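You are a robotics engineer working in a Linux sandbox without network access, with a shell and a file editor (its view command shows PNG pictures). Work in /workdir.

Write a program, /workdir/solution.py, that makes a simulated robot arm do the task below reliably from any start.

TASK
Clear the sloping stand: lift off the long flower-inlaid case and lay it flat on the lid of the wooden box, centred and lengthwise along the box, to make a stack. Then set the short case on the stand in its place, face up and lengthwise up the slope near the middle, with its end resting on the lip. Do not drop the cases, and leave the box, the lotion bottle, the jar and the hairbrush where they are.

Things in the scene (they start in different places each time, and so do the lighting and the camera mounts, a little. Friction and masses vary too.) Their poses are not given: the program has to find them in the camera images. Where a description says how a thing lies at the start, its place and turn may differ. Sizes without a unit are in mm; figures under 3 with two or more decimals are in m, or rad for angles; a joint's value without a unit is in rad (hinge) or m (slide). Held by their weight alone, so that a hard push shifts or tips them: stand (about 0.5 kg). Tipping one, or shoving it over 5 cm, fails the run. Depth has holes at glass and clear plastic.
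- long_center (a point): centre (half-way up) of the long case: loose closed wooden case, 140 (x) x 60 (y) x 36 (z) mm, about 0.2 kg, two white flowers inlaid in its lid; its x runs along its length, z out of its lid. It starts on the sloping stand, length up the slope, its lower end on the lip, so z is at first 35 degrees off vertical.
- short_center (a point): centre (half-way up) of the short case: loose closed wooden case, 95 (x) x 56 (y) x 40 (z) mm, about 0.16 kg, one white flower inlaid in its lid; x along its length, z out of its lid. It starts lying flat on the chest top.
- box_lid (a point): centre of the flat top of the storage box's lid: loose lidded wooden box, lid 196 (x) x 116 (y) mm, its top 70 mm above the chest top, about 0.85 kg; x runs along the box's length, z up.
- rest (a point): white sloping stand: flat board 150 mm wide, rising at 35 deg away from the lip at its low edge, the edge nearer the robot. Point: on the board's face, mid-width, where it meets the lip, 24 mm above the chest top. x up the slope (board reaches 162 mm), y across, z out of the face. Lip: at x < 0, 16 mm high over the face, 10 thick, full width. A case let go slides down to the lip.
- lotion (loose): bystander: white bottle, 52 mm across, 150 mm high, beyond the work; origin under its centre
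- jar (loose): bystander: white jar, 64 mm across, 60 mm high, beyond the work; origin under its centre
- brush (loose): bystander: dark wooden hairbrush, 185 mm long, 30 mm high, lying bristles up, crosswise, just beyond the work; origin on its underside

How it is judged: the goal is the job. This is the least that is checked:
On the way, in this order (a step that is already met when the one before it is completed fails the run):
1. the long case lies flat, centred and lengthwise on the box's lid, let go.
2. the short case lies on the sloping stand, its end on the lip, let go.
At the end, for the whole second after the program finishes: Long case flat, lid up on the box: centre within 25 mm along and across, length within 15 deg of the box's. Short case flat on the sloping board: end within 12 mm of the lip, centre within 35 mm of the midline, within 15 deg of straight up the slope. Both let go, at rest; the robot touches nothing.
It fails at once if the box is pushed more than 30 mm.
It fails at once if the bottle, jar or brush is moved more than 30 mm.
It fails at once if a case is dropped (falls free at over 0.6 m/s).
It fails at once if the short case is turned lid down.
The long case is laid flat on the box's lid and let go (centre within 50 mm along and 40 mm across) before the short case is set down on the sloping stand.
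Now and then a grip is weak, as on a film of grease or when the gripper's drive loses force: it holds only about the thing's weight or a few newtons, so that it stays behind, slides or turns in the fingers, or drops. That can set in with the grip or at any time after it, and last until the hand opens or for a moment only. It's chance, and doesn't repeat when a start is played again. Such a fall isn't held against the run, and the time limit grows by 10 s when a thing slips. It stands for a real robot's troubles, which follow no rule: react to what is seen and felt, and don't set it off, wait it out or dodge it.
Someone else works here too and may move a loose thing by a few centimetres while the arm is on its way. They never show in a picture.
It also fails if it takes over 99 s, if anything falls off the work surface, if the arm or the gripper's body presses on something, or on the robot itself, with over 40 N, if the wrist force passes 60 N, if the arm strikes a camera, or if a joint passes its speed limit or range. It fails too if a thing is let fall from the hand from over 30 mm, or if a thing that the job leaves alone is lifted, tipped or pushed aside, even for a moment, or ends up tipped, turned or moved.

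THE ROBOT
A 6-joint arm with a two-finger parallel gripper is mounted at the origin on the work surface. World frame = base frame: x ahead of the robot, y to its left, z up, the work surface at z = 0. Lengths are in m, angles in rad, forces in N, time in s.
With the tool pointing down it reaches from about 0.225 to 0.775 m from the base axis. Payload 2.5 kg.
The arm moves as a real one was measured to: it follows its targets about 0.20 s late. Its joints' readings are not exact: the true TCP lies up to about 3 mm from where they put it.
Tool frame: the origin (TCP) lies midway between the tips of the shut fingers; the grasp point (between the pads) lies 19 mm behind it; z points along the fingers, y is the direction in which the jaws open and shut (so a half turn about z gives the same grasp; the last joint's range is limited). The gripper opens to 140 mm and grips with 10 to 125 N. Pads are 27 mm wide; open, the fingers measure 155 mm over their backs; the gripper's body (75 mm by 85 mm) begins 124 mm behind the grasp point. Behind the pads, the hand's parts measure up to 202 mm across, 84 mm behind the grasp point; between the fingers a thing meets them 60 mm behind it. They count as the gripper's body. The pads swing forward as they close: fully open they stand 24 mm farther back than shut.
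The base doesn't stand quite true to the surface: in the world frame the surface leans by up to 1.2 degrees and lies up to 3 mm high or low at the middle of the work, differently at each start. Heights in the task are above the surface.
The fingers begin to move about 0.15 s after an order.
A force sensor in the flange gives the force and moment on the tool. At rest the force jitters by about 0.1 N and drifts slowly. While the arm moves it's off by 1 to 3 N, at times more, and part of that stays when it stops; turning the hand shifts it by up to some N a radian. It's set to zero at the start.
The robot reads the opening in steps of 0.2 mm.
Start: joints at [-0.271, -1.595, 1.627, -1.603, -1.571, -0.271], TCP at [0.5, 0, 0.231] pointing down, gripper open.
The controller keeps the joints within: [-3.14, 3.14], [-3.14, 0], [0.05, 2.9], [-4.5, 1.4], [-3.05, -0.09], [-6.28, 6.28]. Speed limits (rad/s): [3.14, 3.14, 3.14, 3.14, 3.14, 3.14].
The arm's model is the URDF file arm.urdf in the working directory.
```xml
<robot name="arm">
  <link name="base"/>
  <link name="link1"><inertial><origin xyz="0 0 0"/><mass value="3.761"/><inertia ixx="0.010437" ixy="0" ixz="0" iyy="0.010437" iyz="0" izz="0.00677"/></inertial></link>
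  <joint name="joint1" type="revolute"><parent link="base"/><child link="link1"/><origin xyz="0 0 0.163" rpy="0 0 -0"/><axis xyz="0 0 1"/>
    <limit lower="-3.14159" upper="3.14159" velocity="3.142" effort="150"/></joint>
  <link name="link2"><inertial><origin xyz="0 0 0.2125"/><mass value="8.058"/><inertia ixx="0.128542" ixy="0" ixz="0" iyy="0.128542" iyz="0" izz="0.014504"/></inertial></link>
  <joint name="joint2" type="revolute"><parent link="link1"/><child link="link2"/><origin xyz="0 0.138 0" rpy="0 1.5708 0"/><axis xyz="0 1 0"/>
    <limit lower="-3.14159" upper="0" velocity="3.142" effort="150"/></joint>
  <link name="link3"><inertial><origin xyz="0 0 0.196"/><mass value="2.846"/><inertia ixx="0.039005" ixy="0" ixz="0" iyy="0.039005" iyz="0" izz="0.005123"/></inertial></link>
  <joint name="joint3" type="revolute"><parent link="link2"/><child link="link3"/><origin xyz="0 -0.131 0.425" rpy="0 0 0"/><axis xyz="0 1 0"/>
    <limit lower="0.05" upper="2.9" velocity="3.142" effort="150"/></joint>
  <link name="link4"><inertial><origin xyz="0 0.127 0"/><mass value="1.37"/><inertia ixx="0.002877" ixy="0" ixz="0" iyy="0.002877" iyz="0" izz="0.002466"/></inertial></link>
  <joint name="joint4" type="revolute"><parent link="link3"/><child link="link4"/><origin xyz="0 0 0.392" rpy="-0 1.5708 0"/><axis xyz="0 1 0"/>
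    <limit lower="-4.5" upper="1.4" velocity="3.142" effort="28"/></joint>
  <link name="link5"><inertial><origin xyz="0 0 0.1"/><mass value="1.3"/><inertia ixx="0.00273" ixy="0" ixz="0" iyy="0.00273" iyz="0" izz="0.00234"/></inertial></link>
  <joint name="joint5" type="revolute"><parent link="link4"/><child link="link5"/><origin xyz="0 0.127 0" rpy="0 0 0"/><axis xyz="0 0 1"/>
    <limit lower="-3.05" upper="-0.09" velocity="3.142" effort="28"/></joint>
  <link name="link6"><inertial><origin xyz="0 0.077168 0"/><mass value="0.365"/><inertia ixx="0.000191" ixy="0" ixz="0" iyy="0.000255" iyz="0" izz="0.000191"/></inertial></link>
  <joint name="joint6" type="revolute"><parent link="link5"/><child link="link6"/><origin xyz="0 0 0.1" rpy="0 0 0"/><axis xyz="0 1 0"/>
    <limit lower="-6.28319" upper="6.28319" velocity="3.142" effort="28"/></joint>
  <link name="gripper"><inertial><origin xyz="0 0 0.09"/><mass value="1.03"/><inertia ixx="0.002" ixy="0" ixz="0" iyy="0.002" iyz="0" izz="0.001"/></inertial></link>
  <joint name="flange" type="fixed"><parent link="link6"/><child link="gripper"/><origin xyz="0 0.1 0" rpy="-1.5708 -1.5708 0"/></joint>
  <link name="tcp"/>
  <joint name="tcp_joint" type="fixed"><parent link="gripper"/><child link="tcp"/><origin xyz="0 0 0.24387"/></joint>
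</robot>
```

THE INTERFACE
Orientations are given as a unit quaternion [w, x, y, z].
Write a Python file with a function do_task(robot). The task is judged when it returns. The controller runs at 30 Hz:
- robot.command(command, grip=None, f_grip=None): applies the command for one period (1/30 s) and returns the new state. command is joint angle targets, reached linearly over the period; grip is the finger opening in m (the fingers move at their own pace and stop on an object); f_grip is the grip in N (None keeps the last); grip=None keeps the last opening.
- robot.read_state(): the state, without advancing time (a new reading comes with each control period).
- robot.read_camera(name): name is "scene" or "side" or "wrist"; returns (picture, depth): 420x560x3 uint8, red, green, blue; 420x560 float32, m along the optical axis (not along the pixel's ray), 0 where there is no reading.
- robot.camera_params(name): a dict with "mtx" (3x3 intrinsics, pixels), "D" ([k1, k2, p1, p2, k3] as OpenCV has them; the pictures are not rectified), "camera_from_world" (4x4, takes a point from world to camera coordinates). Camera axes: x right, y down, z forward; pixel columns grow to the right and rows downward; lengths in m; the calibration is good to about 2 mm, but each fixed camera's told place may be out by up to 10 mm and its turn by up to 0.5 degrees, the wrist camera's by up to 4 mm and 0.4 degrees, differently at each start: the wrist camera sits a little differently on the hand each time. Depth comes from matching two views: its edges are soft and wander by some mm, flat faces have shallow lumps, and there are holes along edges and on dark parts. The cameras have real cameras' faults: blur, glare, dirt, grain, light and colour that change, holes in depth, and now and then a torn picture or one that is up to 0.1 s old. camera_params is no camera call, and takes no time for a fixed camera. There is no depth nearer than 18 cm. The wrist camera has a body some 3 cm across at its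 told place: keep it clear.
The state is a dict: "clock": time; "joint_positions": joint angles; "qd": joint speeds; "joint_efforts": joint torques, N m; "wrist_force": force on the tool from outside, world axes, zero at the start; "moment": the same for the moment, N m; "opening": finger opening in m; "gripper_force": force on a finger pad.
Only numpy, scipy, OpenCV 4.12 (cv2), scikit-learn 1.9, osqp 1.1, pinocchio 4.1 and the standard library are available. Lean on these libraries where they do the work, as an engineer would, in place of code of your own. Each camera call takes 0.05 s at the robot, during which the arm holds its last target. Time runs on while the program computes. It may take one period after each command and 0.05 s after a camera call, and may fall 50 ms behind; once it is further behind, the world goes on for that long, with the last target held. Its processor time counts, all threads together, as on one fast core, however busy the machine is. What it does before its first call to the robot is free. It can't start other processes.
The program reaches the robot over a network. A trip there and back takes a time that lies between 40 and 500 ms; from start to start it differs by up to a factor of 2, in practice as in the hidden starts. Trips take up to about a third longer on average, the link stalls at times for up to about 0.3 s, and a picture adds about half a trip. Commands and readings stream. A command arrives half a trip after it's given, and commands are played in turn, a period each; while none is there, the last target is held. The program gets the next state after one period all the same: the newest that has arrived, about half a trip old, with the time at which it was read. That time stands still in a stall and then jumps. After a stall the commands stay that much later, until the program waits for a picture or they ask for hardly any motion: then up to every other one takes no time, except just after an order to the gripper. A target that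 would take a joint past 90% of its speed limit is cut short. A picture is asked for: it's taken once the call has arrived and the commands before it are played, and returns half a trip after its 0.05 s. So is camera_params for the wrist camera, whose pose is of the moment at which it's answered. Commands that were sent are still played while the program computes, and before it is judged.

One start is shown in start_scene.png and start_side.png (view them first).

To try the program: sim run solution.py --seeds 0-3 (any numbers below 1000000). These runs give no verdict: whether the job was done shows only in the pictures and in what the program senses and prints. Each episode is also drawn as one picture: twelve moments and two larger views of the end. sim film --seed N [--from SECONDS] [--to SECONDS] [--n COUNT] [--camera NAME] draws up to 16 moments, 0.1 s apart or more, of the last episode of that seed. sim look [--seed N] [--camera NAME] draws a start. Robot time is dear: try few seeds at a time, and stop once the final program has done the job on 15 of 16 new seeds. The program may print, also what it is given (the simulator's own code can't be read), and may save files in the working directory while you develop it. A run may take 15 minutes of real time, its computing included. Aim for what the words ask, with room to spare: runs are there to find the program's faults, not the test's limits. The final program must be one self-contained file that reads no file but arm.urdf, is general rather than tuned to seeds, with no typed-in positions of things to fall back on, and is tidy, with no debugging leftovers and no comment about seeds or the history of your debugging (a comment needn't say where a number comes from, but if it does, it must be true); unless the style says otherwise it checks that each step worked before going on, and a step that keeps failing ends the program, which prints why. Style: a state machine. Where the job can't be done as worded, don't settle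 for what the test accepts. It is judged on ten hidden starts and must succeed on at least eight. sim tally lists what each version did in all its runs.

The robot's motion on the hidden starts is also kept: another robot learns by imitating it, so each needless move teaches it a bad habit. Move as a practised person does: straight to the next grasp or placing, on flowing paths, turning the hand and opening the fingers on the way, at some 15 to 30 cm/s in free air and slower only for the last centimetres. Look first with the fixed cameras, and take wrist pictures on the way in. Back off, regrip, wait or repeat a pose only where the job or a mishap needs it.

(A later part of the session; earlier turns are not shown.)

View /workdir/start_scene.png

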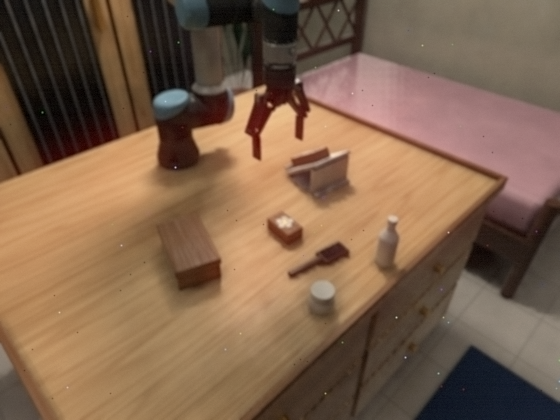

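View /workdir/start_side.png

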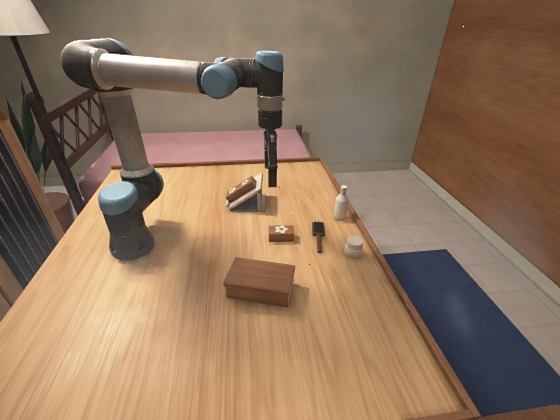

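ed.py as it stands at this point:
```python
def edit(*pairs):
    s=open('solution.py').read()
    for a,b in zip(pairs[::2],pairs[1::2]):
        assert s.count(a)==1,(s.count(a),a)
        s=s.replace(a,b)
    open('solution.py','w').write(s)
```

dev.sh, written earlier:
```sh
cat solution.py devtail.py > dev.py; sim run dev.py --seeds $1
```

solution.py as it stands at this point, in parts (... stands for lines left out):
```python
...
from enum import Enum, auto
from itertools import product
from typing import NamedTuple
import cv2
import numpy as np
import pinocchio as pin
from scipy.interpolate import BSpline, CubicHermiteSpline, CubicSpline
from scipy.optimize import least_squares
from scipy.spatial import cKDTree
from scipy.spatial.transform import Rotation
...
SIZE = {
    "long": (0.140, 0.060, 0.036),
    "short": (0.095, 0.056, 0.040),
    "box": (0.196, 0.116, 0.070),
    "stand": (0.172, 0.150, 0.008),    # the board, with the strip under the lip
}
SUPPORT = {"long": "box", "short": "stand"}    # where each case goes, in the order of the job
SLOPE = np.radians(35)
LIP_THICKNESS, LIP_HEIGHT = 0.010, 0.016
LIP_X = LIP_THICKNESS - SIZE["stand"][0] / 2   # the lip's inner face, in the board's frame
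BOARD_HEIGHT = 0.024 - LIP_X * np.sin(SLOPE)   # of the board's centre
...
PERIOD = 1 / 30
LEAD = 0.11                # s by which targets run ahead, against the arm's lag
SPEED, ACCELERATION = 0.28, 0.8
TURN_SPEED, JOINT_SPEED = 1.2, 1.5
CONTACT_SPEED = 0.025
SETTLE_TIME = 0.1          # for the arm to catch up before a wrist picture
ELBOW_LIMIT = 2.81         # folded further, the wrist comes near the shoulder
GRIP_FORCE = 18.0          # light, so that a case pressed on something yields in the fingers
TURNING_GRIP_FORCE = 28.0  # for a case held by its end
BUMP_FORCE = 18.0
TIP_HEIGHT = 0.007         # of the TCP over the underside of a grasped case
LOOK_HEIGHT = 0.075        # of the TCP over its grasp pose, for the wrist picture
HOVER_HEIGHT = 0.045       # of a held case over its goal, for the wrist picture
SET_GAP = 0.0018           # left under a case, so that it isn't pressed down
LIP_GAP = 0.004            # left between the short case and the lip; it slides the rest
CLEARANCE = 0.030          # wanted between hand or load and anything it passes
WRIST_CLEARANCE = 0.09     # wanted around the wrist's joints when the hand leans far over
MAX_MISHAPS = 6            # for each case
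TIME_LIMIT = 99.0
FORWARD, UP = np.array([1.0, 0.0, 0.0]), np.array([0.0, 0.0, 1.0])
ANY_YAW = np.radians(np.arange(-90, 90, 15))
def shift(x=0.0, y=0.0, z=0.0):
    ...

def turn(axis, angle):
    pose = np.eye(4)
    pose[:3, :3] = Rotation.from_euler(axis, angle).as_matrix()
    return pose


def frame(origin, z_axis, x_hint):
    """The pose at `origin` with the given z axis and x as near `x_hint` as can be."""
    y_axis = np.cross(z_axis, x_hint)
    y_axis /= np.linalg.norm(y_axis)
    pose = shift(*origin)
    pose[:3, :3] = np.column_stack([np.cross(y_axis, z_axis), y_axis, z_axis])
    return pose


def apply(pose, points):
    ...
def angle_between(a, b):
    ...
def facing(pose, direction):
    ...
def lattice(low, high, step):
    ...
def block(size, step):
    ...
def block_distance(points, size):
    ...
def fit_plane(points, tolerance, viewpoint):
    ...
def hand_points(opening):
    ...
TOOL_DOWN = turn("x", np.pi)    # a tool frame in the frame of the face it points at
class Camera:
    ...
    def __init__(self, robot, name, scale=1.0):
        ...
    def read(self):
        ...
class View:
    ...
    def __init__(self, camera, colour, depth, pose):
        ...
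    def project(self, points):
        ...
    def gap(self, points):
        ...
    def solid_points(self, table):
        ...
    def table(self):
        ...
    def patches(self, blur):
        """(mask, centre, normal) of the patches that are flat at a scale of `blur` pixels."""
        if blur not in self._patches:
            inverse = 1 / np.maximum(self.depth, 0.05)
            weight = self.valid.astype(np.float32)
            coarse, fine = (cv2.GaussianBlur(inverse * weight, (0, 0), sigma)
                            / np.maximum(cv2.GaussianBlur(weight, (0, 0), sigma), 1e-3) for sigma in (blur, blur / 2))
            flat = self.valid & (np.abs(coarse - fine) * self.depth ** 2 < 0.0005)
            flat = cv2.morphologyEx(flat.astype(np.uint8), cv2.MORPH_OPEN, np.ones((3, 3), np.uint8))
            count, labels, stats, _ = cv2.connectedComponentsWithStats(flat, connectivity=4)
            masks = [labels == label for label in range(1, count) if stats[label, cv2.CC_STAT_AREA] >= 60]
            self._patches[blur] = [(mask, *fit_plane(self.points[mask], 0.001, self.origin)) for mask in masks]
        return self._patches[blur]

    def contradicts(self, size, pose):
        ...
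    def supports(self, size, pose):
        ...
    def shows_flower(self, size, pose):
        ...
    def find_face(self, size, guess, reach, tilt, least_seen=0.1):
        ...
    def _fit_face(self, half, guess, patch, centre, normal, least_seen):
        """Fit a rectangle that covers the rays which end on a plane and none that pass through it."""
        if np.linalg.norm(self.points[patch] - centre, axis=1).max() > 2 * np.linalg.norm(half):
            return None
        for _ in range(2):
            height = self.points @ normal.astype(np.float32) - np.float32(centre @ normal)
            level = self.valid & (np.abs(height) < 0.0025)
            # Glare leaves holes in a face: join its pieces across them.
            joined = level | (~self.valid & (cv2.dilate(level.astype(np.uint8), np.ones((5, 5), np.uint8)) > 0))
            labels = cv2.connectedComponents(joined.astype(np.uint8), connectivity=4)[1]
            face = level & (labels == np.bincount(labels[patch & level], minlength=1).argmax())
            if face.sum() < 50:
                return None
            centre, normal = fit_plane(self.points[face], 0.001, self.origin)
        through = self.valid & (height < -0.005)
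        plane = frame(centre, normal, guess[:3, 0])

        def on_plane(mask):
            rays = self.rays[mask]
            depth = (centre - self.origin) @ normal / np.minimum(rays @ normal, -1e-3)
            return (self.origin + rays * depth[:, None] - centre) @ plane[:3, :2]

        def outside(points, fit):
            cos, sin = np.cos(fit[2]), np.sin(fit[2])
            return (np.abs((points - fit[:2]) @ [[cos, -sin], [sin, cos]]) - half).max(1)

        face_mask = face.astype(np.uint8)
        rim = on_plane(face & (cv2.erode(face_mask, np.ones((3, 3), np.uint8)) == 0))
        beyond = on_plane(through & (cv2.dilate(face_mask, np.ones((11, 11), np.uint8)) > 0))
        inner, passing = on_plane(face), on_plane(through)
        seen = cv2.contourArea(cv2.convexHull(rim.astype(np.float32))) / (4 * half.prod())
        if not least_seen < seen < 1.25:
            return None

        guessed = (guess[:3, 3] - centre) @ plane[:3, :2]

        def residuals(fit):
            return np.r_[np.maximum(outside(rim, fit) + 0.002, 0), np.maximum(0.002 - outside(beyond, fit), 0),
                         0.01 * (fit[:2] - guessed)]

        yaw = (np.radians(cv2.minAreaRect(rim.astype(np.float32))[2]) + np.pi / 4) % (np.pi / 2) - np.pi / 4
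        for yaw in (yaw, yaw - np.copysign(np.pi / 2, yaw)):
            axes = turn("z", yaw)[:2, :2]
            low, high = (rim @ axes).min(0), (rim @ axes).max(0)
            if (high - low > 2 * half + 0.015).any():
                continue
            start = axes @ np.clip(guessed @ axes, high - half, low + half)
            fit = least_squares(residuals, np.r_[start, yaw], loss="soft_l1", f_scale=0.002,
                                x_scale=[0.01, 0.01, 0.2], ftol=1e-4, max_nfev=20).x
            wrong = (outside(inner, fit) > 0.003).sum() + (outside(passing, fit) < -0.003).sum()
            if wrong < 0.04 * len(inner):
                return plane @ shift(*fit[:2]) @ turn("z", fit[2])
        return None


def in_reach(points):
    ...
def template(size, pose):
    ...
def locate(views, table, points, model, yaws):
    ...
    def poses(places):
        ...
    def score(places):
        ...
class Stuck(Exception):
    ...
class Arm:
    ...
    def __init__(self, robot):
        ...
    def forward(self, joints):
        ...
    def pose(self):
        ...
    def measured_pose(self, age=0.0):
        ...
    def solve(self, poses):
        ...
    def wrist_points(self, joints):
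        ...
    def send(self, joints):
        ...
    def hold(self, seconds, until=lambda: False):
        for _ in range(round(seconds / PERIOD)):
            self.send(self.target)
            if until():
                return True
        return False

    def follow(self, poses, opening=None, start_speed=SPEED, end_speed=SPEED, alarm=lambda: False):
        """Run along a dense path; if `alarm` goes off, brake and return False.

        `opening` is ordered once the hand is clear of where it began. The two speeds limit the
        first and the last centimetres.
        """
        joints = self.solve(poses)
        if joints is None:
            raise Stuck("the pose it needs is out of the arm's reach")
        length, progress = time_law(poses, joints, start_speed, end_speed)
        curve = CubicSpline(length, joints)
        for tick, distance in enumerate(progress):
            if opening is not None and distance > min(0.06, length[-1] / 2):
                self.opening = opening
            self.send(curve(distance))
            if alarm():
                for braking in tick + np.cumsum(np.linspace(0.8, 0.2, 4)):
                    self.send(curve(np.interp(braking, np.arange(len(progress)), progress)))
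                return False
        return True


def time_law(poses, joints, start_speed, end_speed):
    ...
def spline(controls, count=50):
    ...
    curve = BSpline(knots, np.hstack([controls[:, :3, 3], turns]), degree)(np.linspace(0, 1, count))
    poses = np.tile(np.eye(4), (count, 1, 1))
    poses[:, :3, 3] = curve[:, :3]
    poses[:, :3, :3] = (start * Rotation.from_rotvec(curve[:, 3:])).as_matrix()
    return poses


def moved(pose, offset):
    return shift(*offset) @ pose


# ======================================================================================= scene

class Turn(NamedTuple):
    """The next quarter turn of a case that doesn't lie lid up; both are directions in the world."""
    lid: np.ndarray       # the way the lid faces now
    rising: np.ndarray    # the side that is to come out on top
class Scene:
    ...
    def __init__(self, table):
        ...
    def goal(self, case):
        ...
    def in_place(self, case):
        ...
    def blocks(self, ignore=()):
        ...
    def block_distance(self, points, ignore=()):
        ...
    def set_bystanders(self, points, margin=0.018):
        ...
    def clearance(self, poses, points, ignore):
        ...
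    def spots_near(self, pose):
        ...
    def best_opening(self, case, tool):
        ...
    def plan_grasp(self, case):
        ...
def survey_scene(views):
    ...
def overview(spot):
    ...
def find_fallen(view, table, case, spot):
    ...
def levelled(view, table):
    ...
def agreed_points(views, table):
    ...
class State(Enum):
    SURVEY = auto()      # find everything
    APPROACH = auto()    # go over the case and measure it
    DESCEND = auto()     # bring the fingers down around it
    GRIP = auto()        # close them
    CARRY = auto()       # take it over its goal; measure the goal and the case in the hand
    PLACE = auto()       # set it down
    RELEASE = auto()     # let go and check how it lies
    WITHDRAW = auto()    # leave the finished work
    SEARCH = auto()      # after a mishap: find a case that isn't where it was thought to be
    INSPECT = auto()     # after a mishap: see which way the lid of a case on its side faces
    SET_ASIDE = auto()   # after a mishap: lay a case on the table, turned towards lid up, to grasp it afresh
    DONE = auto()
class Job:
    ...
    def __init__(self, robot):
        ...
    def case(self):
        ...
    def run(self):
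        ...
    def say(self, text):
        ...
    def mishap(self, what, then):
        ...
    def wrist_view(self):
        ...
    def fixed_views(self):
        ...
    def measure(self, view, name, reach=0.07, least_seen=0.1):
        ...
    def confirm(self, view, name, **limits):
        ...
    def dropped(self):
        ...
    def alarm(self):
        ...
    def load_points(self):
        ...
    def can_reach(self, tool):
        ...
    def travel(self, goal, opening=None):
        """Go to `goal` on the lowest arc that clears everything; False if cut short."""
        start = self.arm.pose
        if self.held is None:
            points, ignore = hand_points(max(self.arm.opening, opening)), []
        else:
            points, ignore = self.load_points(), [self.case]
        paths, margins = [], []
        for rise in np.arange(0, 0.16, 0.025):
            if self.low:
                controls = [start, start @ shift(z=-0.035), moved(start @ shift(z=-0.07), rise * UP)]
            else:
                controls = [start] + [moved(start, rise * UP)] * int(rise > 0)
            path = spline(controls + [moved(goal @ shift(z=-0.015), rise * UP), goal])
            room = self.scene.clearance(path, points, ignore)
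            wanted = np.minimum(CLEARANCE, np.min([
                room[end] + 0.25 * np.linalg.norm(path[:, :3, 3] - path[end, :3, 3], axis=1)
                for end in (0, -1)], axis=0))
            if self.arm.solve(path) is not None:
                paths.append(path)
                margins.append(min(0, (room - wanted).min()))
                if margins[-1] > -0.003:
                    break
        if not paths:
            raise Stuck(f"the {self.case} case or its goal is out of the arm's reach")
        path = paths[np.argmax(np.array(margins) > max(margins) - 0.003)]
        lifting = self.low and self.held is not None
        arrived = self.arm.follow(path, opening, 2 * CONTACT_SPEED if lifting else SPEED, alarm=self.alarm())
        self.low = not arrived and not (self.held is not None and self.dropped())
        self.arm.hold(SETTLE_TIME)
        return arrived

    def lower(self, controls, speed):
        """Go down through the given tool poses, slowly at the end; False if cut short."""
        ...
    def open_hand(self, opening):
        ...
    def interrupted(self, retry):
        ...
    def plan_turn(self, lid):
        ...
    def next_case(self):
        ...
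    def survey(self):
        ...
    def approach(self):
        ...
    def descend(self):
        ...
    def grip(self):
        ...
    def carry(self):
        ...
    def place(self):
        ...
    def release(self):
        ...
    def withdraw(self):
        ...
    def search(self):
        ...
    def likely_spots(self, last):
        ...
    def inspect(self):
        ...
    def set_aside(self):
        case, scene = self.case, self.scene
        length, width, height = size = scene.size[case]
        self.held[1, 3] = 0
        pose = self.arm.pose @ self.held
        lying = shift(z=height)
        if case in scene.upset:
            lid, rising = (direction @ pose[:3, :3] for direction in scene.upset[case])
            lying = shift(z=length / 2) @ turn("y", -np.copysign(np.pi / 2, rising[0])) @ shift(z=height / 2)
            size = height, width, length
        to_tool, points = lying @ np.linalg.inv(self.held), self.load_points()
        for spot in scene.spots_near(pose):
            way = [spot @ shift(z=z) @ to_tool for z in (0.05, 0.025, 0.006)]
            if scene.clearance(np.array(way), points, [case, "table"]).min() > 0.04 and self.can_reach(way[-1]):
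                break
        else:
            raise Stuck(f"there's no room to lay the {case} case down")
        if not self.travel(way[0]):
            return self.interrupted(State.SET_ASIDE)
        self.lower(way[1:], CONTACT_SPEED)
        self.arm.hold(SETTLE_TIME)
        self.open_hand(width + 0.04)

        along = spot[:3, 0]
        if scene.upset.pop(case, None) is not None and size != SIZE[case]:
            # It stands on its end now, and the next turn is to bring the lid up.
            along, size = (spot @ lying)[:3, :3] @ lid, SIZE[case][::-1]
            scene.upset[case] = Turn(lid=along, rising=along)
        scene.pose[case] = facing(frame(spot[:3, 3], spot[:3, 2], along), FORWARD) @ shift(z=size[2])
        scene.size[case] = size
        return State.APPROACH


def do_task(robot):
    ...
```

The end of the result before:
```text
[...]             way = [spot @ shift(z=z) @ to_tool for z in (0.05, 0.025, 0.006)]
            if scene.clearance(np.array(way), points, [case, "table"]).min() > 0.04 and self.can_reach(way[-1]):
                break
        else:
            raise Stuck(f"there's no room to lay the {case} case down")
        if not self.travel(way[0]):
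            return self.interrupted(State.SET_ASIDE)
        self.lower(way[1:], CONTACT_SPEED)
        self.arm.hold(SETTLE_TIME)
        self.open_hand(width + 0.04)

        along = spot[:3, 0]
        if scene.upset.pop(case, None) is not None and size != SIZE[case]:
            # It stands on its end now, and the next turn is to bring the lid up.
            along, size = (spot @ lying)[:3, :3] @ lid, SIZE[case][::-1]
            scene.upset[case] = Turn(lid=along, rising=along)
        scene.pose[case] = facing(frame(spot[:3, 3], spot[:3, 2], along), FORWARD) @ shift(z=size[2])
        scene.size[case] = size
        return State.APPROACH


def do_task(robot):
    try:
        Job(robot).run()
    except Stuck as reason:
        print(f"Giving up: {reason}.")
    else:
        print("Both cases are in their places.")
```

```bash
cd /workdir; python3 - <<'E'
from ed import edit
import re
edit('''        self.arm.hold(SETTLE_TIME)
        return arrived
''','''        self.arm.hold(SETTLE_TIME)
        if opening is not None and self.arm.state["opening"] < opening - 0.02:
            self.open_hand(opening)
        return arrived
''',
'''            inverse = 1 / np.maximum(self.depth, 0.05)
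            weight = self.valid.astype(np.float32)
            coarse, fine = (cv2.GaussianBlur(inverse * weight, (0, 0), sigma)
                            / np.maximum(cv2.GaussianBlur(weight, (0, 0), sigma), 1e-3) for sigma in (blur, blur / 2))
''','''            # Inverse depth is linear across a plane, so blurring changes it only at edges and creases.
            weight = self.valid.astype(np.float32)
            inverse = weight / np.maximum(self.depth, 0.05)
            coarse, fine = (cv2.GaussianBlur(inverse, (0, 0), s) / (cv2.GaussianBlur(weight, (0, 0), s) + 1e-6)
                            for s in (blur, blur / 2))
''',
'''

def moved(pose, offset):
    return shift(*offset) @ pose
''','',
'def frame(origin','''def moved(pose, offset):
    return shift(*offset) @ pose


def frame(origin''',
'''        yaw = (np.radians(cv2''','''        edge = (np.radians(cv2''','for yaw in (yaw, yaw - np.copysign(np.pi / 2, yaw)):','for yaw in (edge, edge - np.copysign(np.pi / 2, edge)):',
'    def follow(self, poses, opening=None, start_speed=SPEED, end_speed=SPEED, alarm=lambda: False):','    def follow(self, poses, opening=None, start_speed=SPEED, end_speed=SPEED, alarm=lambda: False):')
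s=open('solution.py').read(); s=re.sub(r'\bTurn\b','QuarterTurn',s); open('solution.py','w').write(s)
E
sed -n 305,780p solution.py; sh dev.sh 28-30 | grep -v -E "s  [A-Z]*$|printed:"
```

```text
            axes = turn("z", yaw)[:2, :2]
            low, high = (rim @ axes).min(0), (rim @ axes).max(0)
            if (high - low > 2 * half + 0.015).any():
                continue
            start = axes @ np.clip(guessed @ axes, high - half, low + half)
            fit = least_squares(residuals, np.r_[start, yaw], loss="soft_l1", f_scale=0.002,
                                x_scale=[0.01, 0.01, 0.2], ftol=1e-4, max_nfev=20).x
            wrong = (outside(inner, fit) > 0.003).sum() + (outside(passing, fit) < -0.003).sum()
            if wrong < 0.04 * len(inner):
                return plane @ shift(*fit[:2]) @ turn("z", fit[2])
        return None


def in_reach(points):
    radius = np.hypot(points[:, 0], points[:, 1])
    return (radius > 0.25) & (radius < 0.9) & (points[:, 0] > 0.15)


def template(size, pose):
    """Points on a block's upper face, and points of the empty space around and above it."""
    half = np.array([size[0] / 2, size[1] / 2, 0])
    step = np.sqrt(size[0] * size[1] / 30)
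    face = lattice(-half + [0.005, 0.005, 0], half - [0.005, 0.005, 0], step)
    around = lattice(-half - [0.012, 0.012, 0], half + [0.012, 0.012, 0], step)
    around = around[(np.abs(around[:, :2]) > half[:2]).any(1)]
    return apply(pose, face), apply(pose, around)


def locate(views, table, points, model, yaws):
    """The place on the table where `model` best agrees with the depth pictures, and that agreement.

    `model` is (face points, empty points), standing on the table; `points` suggest places to try.
    """
    face, empty = model
    samples = np.vstack(model).astype(np.float32)

    def poses(places):
        stack = np.tile(np.eye(4), (len(places), 1, 1))
        stack[:, :3, :3] = Rotation.from_rotvec(places[:, 2:] * UP).as_matrix()
        stack[:, :2, 3] = places[:, :2]
        return table @ stack

    def score(places):
        world, total = apply(poses(places).astype(np.float32), samples), 0
        for view in views:
            gap = view.gap(world)
            match = np.exp(-np.minimum((gap / 0.010) ** 2, 20))
            total += (match - (gap > 0.020))[:, :len(face)].mean(1) - 0.7 * match[:, len(face):].mean(1)
        return total

    local = apply(np.linalg.inv(table), points)
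    local = local[(local[:, 2] > np.median(face[:, 2]) - 0.008) & (local[:, 2] < face[:, 2].max() + 0.008)]
    cells = np.unique(np.round(local[:, :2] / 0.02), axis=0) * 0.02
    if not len(cells):
        return None, 0.0
    places = np.column_stack([np.repeat(cells, len(yaws), 0), np.tile(yaws, len(cells))])
    for keep, step in ((8, 0.009), (3, 0.006), (1, 0.004), (1, 0.002)):
        best = places[np.argsort(-score(places))[:keep]]
        places = (best[:, None] + lattice([-1] * 3, [1] * 3, 1) * [step, step, 14 * step]).reshape(-1, 3)
    scores = score(places)
    return poses(places)[scores.argmax()], scores.max()


# ====================================================================================== motion

class Stuck(Exception):
    """The job can't go on; the message says why."""


class Arm:
    """Kinematics, and smooth streaming of paths."""

    def __init__(self, robot):
        self.model = pin.buildModelFromUrdf("arm.urdf")
        self.data = self.model.createData()
        self.tcp = self.model.getFrameId("tcp")
        self.low = np.array([-3.14, -3.14, 0.05, -4.5, -3.05, -6.28])
        self.high = np.array([3.14, 0.0, ELBOW_LIMIT, 1.4, -0.09, 6.28])
        self.robot = robot
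        self.state = robot.read_state()
        self.target = np.array(self.state["joint_positions"])
        self.opening, self.grip_force = 0.14, GRIP_FORCE

    def forward(self, joints):
        pin.framesForwardKinematics(self.model, self.data, joints)
        return self.data.oMf[self.tcp].homogeneous.copy()

    @property
    def pose(self):
        """The TCP pose last commanded."""
        return self.forward(self.target)

    def measured_pose(self, age=0.0):
        return self.forward(self.state["joint_positions"] - age * self.state["qd"])

    def solve(self, poses):
        """Joint angles along a dense path from the present pose, or None if it is out of reach."""
        joints, path = self.target, []
        for pose in poses:
            goal = pin.SE3(pose)
            for _ in range(12):
                pin.framesForwardKinematics(self.model, self.data, joints)
                error = pin.log6(self.data.oMf[self.tcp].actInv(goal)).vector
                if error @ error < 1e-10:
                    break
                jacobian = pin.computeFrameJacobian(self.model, self.data, joints, self.tcp)
                joints = joints + np.clip(np.linalg.solve(jacobian, error), -0.2, 0.2)
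            else:
                return None
            path.append(joints)
        path = np.array(path)
        return path if ((path > self.low + 0.02) & (path < self.high - 0.02)).all() else None

    def wrist_points(self, joints):
        """Where the last three joints are."""
        self.forward(joints)
        return np.array([self.data.oMi[joint].translation for joint in (4, 5, 6)])

    def send(self, joints):
        self.target = joints
        self.state = self.robot.command(joints, grip=self.opening, f_grip=self.grip_force)

    def hold(self, seconds, until=lambda: False):
        for _ in range(round(seconds / PERIOD)):
            self.send(self.target)
            if until():
                return True
        return False

    def follow(self, poses, opening=None, start_speed=SPEED, end_speed=SPEED, alarm=lambda: False):
        """Run along a dense path; if `alarm` goes off, brake and return False.

        `opening` is ordered once the hand is clear of where it began. The two speeds limit the
        first and the last centimetres.
        """
        joints = self.solve(poses)
        if joints is None:
            raise Stuck("the pose it needs is out of the arm's reach")
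        length, progress = time_law(poses, joints, start_speed, end_speed)
        curve = CubicSpline(length, joints)
        for tick, distance in enumerate(progress):
            if opening is not None and distance > min(0.06, length[-1] / 2):
                self.opening = opening
            self.send(curve(distance))
            if alarm():
                for braking in tick + np.cumsum(np.linspace(0.8, 0.2, 4)):
                    self.send(curve(np.interp(braking, np.arange(len(progress)), progress)))
                return False
        return True


def time_law(poses, joints, start_speed, end_speed):
    """Distance along a path at its samples, and the distance to command in each period."""
    moves = np.diff(poses[:, :3, 3], axis=0)
    turns = Rotation.from_matrix(np.swapaxes(poses[:-1, :3, :3], 1, 2) @ poses[1:, :3, :3]).magnitude()
    steps = 1e-7 + np.max([np.linalg.norm(moves, axis=1), turns * SPEED / TURN_SPEED,
                           np.abs(np.diff(joints, axis=0)).max(1) * SPEED / JOINT_SPEED], axis=0)
    length = np.r_[0, np.cumsum(steps)]
    curvature = np.linalg.norm(np.diff(moves / steps[:, None], axis=0), axis=1) / steps[1:]
    speed = np.r_[0, np.minimum(SPEED, np.sqrt(1.5 * ACCELERATION / (curvature + 1e-6))), 0]
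    speed = np.min([speed, start_speed + 6 * length, end_speed + 4 * (length[-1] - length)], axis=0)
    for i in range(len(steps)):
        speed[i + 1] = min(speed[i + 1], np.sqrt(speed[i] ** 2 + 2 * ACCELERATION * steps[i]))
    for i in reversed(range(len(steps))):
        speed[i] = min(speed[i], np.sqrt(speed[i + 1] ** 2 + 2 * ACCELERATION * steps[i]))
    times = np.r_[0, np.cumsum(2 * steps / (speed[:-1] + speed[1:]))]
    progress = CubicHermiteSpline(times, length, speed)(np.r_[np.arange(0, times[-1], PERIOD), times[-1]])
    window = np.hanning(8)[1:-1]
    progress = np.convolve(np.pad(progress, len(window) - 1, "edge"), window / window.sum(), "valid")
    progress += LEAD * np.gradient(progress, PERIOD)
    return length, np.r_[np.clip(progress[1:-1], 0, length[-1]), length[-1]]


def spline(controls, count=50):
    """A dense, smooth path from the first pose to the last, drawn towards those between."""
    controls = np.array(controls)
    start = Rotation.from_matrix(controls[0, :3, :3])
    turns = (start.inv() * Rotation.from_matrix(controls[:, :3, :3])).as_rotvec()
    degree = min(3, len(controls) - 1)
    knots = np.pad(np.linspace(0, 1, len(controls) - degree + 1), degree, "edge")
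    curve = BSpline(knots, np.hstack([controls[:, :3, 3], turns]), degree)(np.linspace(0, 1, count))
    poses = np.tile(np.eye(4), (count, 1, 1))
    poses[:, :3, 3] = curve[:, :3]
    poses[:, :3, :3] = (start * Rotation.from_rotvec(curve[:, 3:])).as_matrix()
    return poses


# ======================================================================================= scene

class QuarterTurn(NamedTuple):
    """The next quarter turn of a case that doesn't lie lid up; both are directions in the world."""
    lid: np.ndarray       # the way the lid faces now
    rising: np.ndarray    # the side that is to come out on top


class Scene:
    """What is known about where things are."""

    def __init__(self, table):
        self.table = table
        self.pose = {}
        self.size = dict(SIZE)    # length, width and height as each thing lies
        self.upset = {}           # for a case that doesn't lie lid up: its `QuarterTurn`
        self.set_bystanders(np.empty((0, 3)))

    def goal(self, case):
        """Where a case belongs."""
        length, _, height = SIZE[case]
        along = LIP_X + length / 2 if SUPPORT[case] == "stand" else 0.0
        return self.pose[SUPPORT[case]] @ shift(along, 0, height)

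    def in_place(self, case):
        goal = self.goal(case)
        error = np.linalg.inv(goal) @ facing(self.pose[case], goal[:3, 0])
        along = 0.008 if SUPPORT[case] == "stand" else 0.015
        return (case not in self.upset and (np.abs(error[:3, 3]) < [along, 0.015, 0.005]).all()
                and angle_between(error[:3, 2], UP) < np.radians(4) and error[0, 0] > np.cos(np.radians(8)))

    def blocks(self, ignore=()):
        """(pose, size) of the blocks that make up the known things."""
        blocks = [(pose, self.size[name]) for name, pose in self.pose.items() if name not in ignore]
        if "stand" in self.pose and "stand" not in ignore:
            board, width = self.pose["stand"], SIZE["stand"][1]
            lip = board @ shift(LIP_X - LIP_THICKNESS / 2, 0, LIP_HEIGHT)
            foot = board @ turn("y", SLOPE) @ shift(z=0.02 - BOARD_HEIGHT)
            back = board @ turn("y", SLOPE) @ shift(0.055, 0, 0.03)
            blocks += [(lip, (LIP_THICKNESS, width, LIP_HEIGHT)), (foot, (0.16, width, 0.02)),
                       (back, (0.03, width, 0.1))]
        return blocks

    def block_distance(self, points, ignore=()):
        return np.min([block_distance(apply(np.linalg.inv(pose), points), size)
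                       for pose, size in self.blocks(ignore)], axis=0)

    def set_bystanders(self, points, margin=0.018):
        """Keep, thinned out, the points that belong to none of the known things."""
        if len(points):
            points = points[self.block_distance(points) > margin]
            points = points[np.unique(np.round(points / 0.005) @ [1e6, 1e3, 1], return_index=True)[1]]
            neighbours = cKDTree(points).query_ball_point(points, 0.011, return_length=True)
            points = points[neighbours >= 5]
        self.bystanders = points
        self.tree = cKDTree(points)

    def clearance(self, poses, points, ignore):
        """At each tool pose, how near the tool-frame points come to anything."""
        world = apply(poses, points)
        distances = [self.tree.query(world, distance_upper_bound=0.1)[0],
                     self.block_distance(world, ignore)]
        if "table" not in ignore:
            distances.append((world - self.table[:3, 3]) @ self.table[:3, 2])
        return np.min(distances, axis=(0, 2))

    def spots_near(self, pose):
        """Poses on the table in the middle of the arm's reach, ever farther from `pose` and more turned."""
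        local = np.linalg.inv(self.table) @ pose
        yaw = np.arctan2(-local[0, 1], local[1, 1])
        offsets = lattice([-0.28, -0.28], [0.28, 0.28], 0.04)
        options = product(offsets, np.radians([0, -45, 45, -90, 90]))
        for offset, more in sorted(options, key=lambda o: np.linalg.norm(o[0]) + 0.1 * abs(o[1])):
            spot = self.table @ shift(*(local[:2, 3] + offset)) @ turn("z", yaw + more)
            if 0.42 < np.linalg.norm(spot[:2, 3]) < 0.58 and abs(spot[1, 3]) < spot[0, 3]:
                yield spot

    def best_opening(self, case, tool):
        """The opening that best shares the room between a case and its neighbours, and that room."""
        way_in = np.array([tool @ shift(z=-back) for back in np.arange(0, 0.07, 0.015)])
        width = self.size[case][1]
        room = {slack: min(slack, self.clearance(way_in, hand_points(width + 2 * slack), [case]).min())
                for slack in (0.025, 0.020, 0.016, 0.013, 0.010)}
        slack = max(room, key=room.get)
        return width + 2 * slack, room[slack]

    def plan_grasp(self, case):
        """Tool pose and opening: deep and at the case's middle, unless the hand has no room there."""
        length, width, height = self.size[case]
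        pose = self.pose[case]
        if case in self.upset:
            # Leaning half-way to the rising side, the hand is as clear of the table after the turn as before.
            side = np.sign(self.upset[case].rising @ pose[:3, 0])
            inset, depth = (min(extent - 0.015, 0.045) for extent in (length, height))
            tool = pose @ shift(side * (length / 2 - inset), 0, -depth) @ turn("y", side * np.pi / 4) @ TOOL_DOWN
            return tool, self.best_opening(case, tool)[0]
        deepest = pose @ shift(z=TIP_HEIGHT - height)
        options = []
        for higher, along in product((0, 0.006, 0.012), (0, -length / 6, length / 6)):
            tool = deepest @ shift(along, 0, higher) @ TOOL_DOWN
            opening, room = self.best_opening(case, tool)
            room = min(room, 2 * self.clearance(tool[None], hand_points(width), [case])[0])
            options.append((room, tool, opening))
            if room > 0.007:
                break
        return max(options, key=lambda option: option[0])[1:]


def survey_scene(views):
    """Rough poses of all things from a wrist view and the fixed views, or None."""
    table = views[0].table()
    if table is None:
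        return None
    views = views[:1] + [levelled(view, table) for view in views[1:]]
    points = agreed_points(views, table)
    scene = Scene(table)

    board = shift(z=BOARD_HEIGHT) @ turn("y", -SLOPE)
    on_board = shift(LIP_X + SIZE["long"][0] / 2, 0, SIZE["long"][2])
    board_face, board_around = template(SIZE["stand"], board)
    case_face, case_around = template(SIZE["long"], board @ on_board)
    uncovered = np.abs(board_face[:, 1]) > SIZE["long"][1] / 2
    loaded_stand = np.vstack([board_face[uncovered], case_face]), np.vstack([board_around, case_around])

    for name in ("box", "stand", "short"):
        if name == "stand":
            lying, model, yaws, least = board, loaded_stand, np.radians(np.arange(-60, 61, 15)), -0.2
        else:
            lying = shift(z=SIZE[name][2])
            model, yaws, least = template(SIZE[name], lying), ANY_YAW, 0.5
        place, score = locate(views, table, points, model, yaws)
        if score < least:
            return None
        scene.pose[name] = facing(place @ lying, FORWARD)
        if name == "stand":
            scene.pose["long"] = scene.pose["stand"] @ on_board
        points = points[scene.block_distance(points) > 0.012]
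    scene.set_bystanders(points)
    return scene


def overview(spot):
    """A tool pose from which the wrist camera sees the table around a point."""
    position = spot[:2] - 0.04 * FORWARD[:2]
    radius = np.linalg.norm(position)
    return shift(*position * np.clip(radius, 0.3, 0.68) / radius, 0.21) @ TOOL_DOWN


def find_fallen(view, table, case, spot):
    """Size, as it lies, and pose of a case near `spot` in a wrist view; (None, None) if there is none."""
    length, width, height = SIZE[case]
    sizes = (length, width, height), (length, height, width)
    for size in sizes:
        pose = view.find_face(size, shift(*spot[:2], 0.05), 0.25, np.radians(55), 0.55)
        if pose is not None:
            return size, pose
    # Against the other case it makes no flat patch of its own: match its outline instead.
    for size in sizes:
        lying = shift(z=size[2])
        place, _ = locate([view], table, view.solid_points(table), template(size, lying), ANY_YAW)
        if place is not None and view.supports(size, place @ lying):
            return size, place @ lying
    return None, None


def levelled(view, table):
    """A fixed camera's view, with its pose corrected so that it sees the table where it is."""
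    seen = view.table()
    if seen is None:
        return view
    normal = table[:3, 2]
    foot = seen[:3, 3] - normal * ((seen[:3, 3] - table[:3, 3]) @ normal)
    return View(view.camera, view.colour, view.depth,
                frame(foot, normal, FORWARD) @ np.linalg.inv(seen) @ view.pose)


def agreed_points(views, table):
    """Points of things on the table that no view sees through."""
    points = np.vstack([view.solid_points(table) for view in views])
    for view in views:
        points = points[view.gap(points) < 0.03]
    return points


# =============================================================================== state machine

class State(Enum):
    SURVEY = auto()      # find everything
    APPROACH = auto()    # go over the case and measure it
    DESCEND = auto()     # bring the fingers down around it
    GRIP = auto()        # close them
    CARRY = auto()       # take it over its goal; measure the goal and the case in the hand
    PLACE = auto()       # set it down
    RELEASE = auto()     # let go and check how it lies
    WITHDRAW = auto()    # leave the finished work
    SEARCH = auto()      # after a mishap: find a case that isn't where it was thought to be
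    INSPECT = auto()     # after a mishap: see which way the lid of a case on its side faces
    SET_ASIDE = auto()   # after a mishap: lay a case on the table, turned towards lid up, to grasp it afresh
    DONE = auto()


class Job:
    """Each state is the method of the same name; it returns the next state."""

    def __init__(self, robot):
        self.arm = Arm(robot)
        self.robot = robot
        self.fixed = [Camera(robot, name) for name in ("scene", "side")]
        self.wrist = Camera(robot, "wrist", scale=0.5)
        self.mount = np.linalg.inv(self.arm.pose) @ self.wrist.pose
        self.scene = None
        self.to_do = list(SUPPORT)
        self.held = None          # pose of the gripped case in the tool frame
        self.picked_from = None   # where it lay before
        self.low = False          # whether the hand is down among the things
        self.mishaps = 0

    @property
    def case(self):
        return self.to_do[0]

    def run(self):
        state = State.SURVEY
        while state is not State.DONE:
            if self.arm.state["clock"] > TIME_LIMIT:
                raise Stuck("time is up")
            self.say(state.name)
            state = getattr(self, state.name.lower())()

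    def say(self, text):
        print(f"{self.arm.state['clock']:5.1f} s  {text}")

    def mishap(self, what, then):
        self.say(what)
        self.mishaps += 1
        if self.mishaps > MAX_MISHAPS:
            raise Stuck(f"too many mishaps; the last: {what}")
        return then

    # ------------------------------------------------------------------------------- sensing

    def wrist_view(self):
        picture = self.wrist.read()
        self.arm.state = self.robot.read_state()
        return View(self.wrist, *picture, self.arm.measured_pose(age=0.03) @ self.mount)

    def fixed_views(self):
        return [View(camera, *camera.read(), camera.pose) for camera in self.fixed]

    def measure(self, view, name, reach=0.07, least_seen=0.1):
        """Update a thing's pose from a wrist view; False if it isn't seen."""
        guess = self.scene.pose[name]
        pose = view.find_face(self.scene.size[name], guess, reach, np.radians(30), least_seen)
        if pose is None:
            return False
        pose, vertical = facing(pose, guess[:3, 0]), self.scene.table[:3, 2]
        if name == "stand" and abs(angle_between(pose[:3, 0], vertical) + SLOPE - np.pi / 2) > np.radians(4):
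            return False
        if name == "box" and angle_between(pose[:3, 2], vertical) > np.radians(4):
            return False
        self.scene.pose[name] = pose
        return True

    def confirm(self, view, name, **limits):
        """Measure a thing, with a second picture if need be; where glare hides it, it must not be seen gone."""
        if self.measure(view, name, **limits):
            return True
        view = self.wrist_view()
        return (self.measure(view, name, **limits)
                or not view.contradicts(self.scene.size[name], self.scene.pose[name]))

    def dropped(self):
        """Whether the fingers have closed past the case; keeps track of the case until then."""
        if self.arm.state["opening"] < self.scene.size[self.case][1] - 0.008:
            return True
        self.scene.pose[self.case] = self.arm.measured_pose() @ self.held
        return False

    def alarm(self):
        """A test for a bump or a lost case, for the move that begins now."""
        limit = max(BUMP_FORCE, np.linalg.norm(self.arm.state["wrist_force"]) + 8)
        return lambda: (np.linalg.norm(self.arm.state["wrist_force"]) > limit
                        or (self.held is not None and self.dropped()))

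    # -------------------------------------------------------------------------------- moving

    def load_points(self):
        size = self.scene.size[self.case]
        return np.vstack([hand_points(size[1]), apply(self.held, block(size, 0.02))])
seed 28: ran (19.92 s, 0.11 s of it while the program computed)
  peaks (forces smoothed over 0.04 s; joint_speed as a share of its limit): {'wrist_N': 4.21, 'joint_speed': 0.34}
            face (0.14, 0.06, 0.036) [ 4.4 -3.7 -2.7] [-0.6  0.1 -0.4]
            face (0.172, 0.15, 0.008) [ 4.   2.5 -3.2] [-0.7  0.1 -0.2]
            face (0.14, 0.06, 0.036) [ 0.   2.2 -1.7] [-0.2  0.2  0.6]
            face (0.196, 0.116, 0.07) [-1.7  5.   3.2] [ 0.2 -0.1  3. ]
            face (0.196, 0.116, 0.07) [-0.6 -3.6  0.3] [-0.1 -0.   0.9]
            face (0.14, 0.06, 0.036) [-0.4 -1.8 -1.1] [-0.2  0.   0. ]
      9.5 s  the long case lies in its place, off by 0 mm along, 2 mm across, 1 deg
            face (0.095, 0.056, 0.04) [ 5.9 -3.8  0.8] [ 0.1 -0.  -2.8]
            face (0.095, 0.056, 0.04) [-0.6  0.5  0.6] [-0.5  0.8 -0.2]
            face (0.172, 0.15, 0.008) [-0.5 -2.5  0.6] [ 0.2  0.  -0. ]
            face (0.172, 0.15, 0.008) [-0.1  0.8  0.4] [-0.1  0.1 -0.2]
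            face (0.095, 0.056, 0.04) [-2.6 -1.  -1. ] [-0.2  0.2  0.2]
     17.7 s  the short case lies in its place, off by 1 mm along, 2 mm across, 0 deg
    Both cases are in their places.
    tag 59902
seed 29: ran (19.35 s, 0.08 s of it while the program computed)
  peaks (forces smoothed over 0.04 s; joint_speed as a share of its limit): {'wrist_N': 2.99, 'joint_speed': 0.36}
            face (0.14, 0.06, 0.036) [-8.6  4.6  1.9] [-0.1  0.1  0.7]
            face (0.172, 0.15, 0.008) [-9.9 -6.4  1.8] [-0.1  0.   0.6]
            face (0.14, 0.06, 0.036) [-0.4  0.5  0. ] [0.  0.2 0.5]
            face (0.196, 0.116, 0.07) [-19.9   7.5   0.1] [0.1 0.1 4.3]
            face (0.196, 0.116, 0.07) [-0.  -0.7 -0.1] [ 0.  -0.2 -0.6]
            face (0.14, 0.06, 0.036) [-0.4  0.2 -1.8] [-0.2 -0.2 -0.4]
      9.1 s  the long case lies in its place, off by 0 mm along, 1 mm across, 0 deg
            face (0.095, 0.056, 0.04) [3.2 1.1 0.1] [-0.  -0.1  2.9]
            face (0.095, 0.056, 0.04) [-0.4  0.1  0. ] [-0.1  0.3 -0.5]
            face (0.172, 0.15, 0.008) [-0.4 -0.7  0.2] [ 0.1  0.  -0.1]
            face (0.172, 0.15, 0.008) [-0.1  0.6  0.2] [-0.   0.1  0.2]
            face (0.095, 0.056, 0.04) [-2.2  1.1 -1.5] [-0.3  0.2  0.3]
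     17.0 s  the short case lies in its place, off by 2 mm along, 1 mm across, 0 deg
    Both cases are in their places.
    tag 46987
seed 30: ran (19.75 s, 0.16 s of it while the program computed)
  peaks (forces smoothed over 0.04 s; joint_speed as a share of its limit): {'wrist_N': 4.0, 'joint_speed': 0.47}
            face (0.14, 0.06, 0.036) [-6.3  1.2  4.2] [0.2 0.1 0.9]
            face (0.172, 0.15, 0.008) [-7.7 10.7  4. ] [0.3 0.1 0.9]
            face (0.14, 0.06, 0.036) [-0.9  0.9  0. ] [0.1 0.3 0.4]
            face (0.196, 0.116, 0.07) [-2.4  3.4 -0.4] [ 0.   0.1 -2.8]
            face (0.196, 0.116, 0.07) [ 1.  -2.7  0.5] [-0.  -0.1  0.2]
            face (0.14, 0.06, 0.036) [-0.  -0.4 -1.1] [-0.1 -0.1 -0.3]
      9.7 s  the long case lies in its place, off by 1 mm along, 2 mm across, 0 deg
            face (0.095, 0.056, 0.04) [-3.4  3.1 -0.5] [ 0.2  0.1 -3.7]
            face (0.095, 0.056, 0.04) [ 0.4 -0.   0.8] [-0.2  0.3  1.4]
            face (0.172, 0.15, 0.008) [-0.8 -0.8 -0. ] [ 0.  -0.  -0.2]
            face (0.172, 0.15, 0.008) [1.  0.8 0.4] [ 0.   0.1 -0. ]
            face (0.095, 0.056, 0.04) [-1.7  1.7 -1.2] [-0.1  0.1  0.5]
     17.4 s  the short case lies in its place, off by 1 mm along, 1 mm across, 1 deg
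    Both cases are in their places.
    tag 39836
seed 28 drawn, picture: /workdir/pics/film_45_28.png
seed 29 drawn, picture: /workdir/pics/film_45_29.png
seed 30 drawn, picture: /workdir/pics/film_45_30.png
3 run
```

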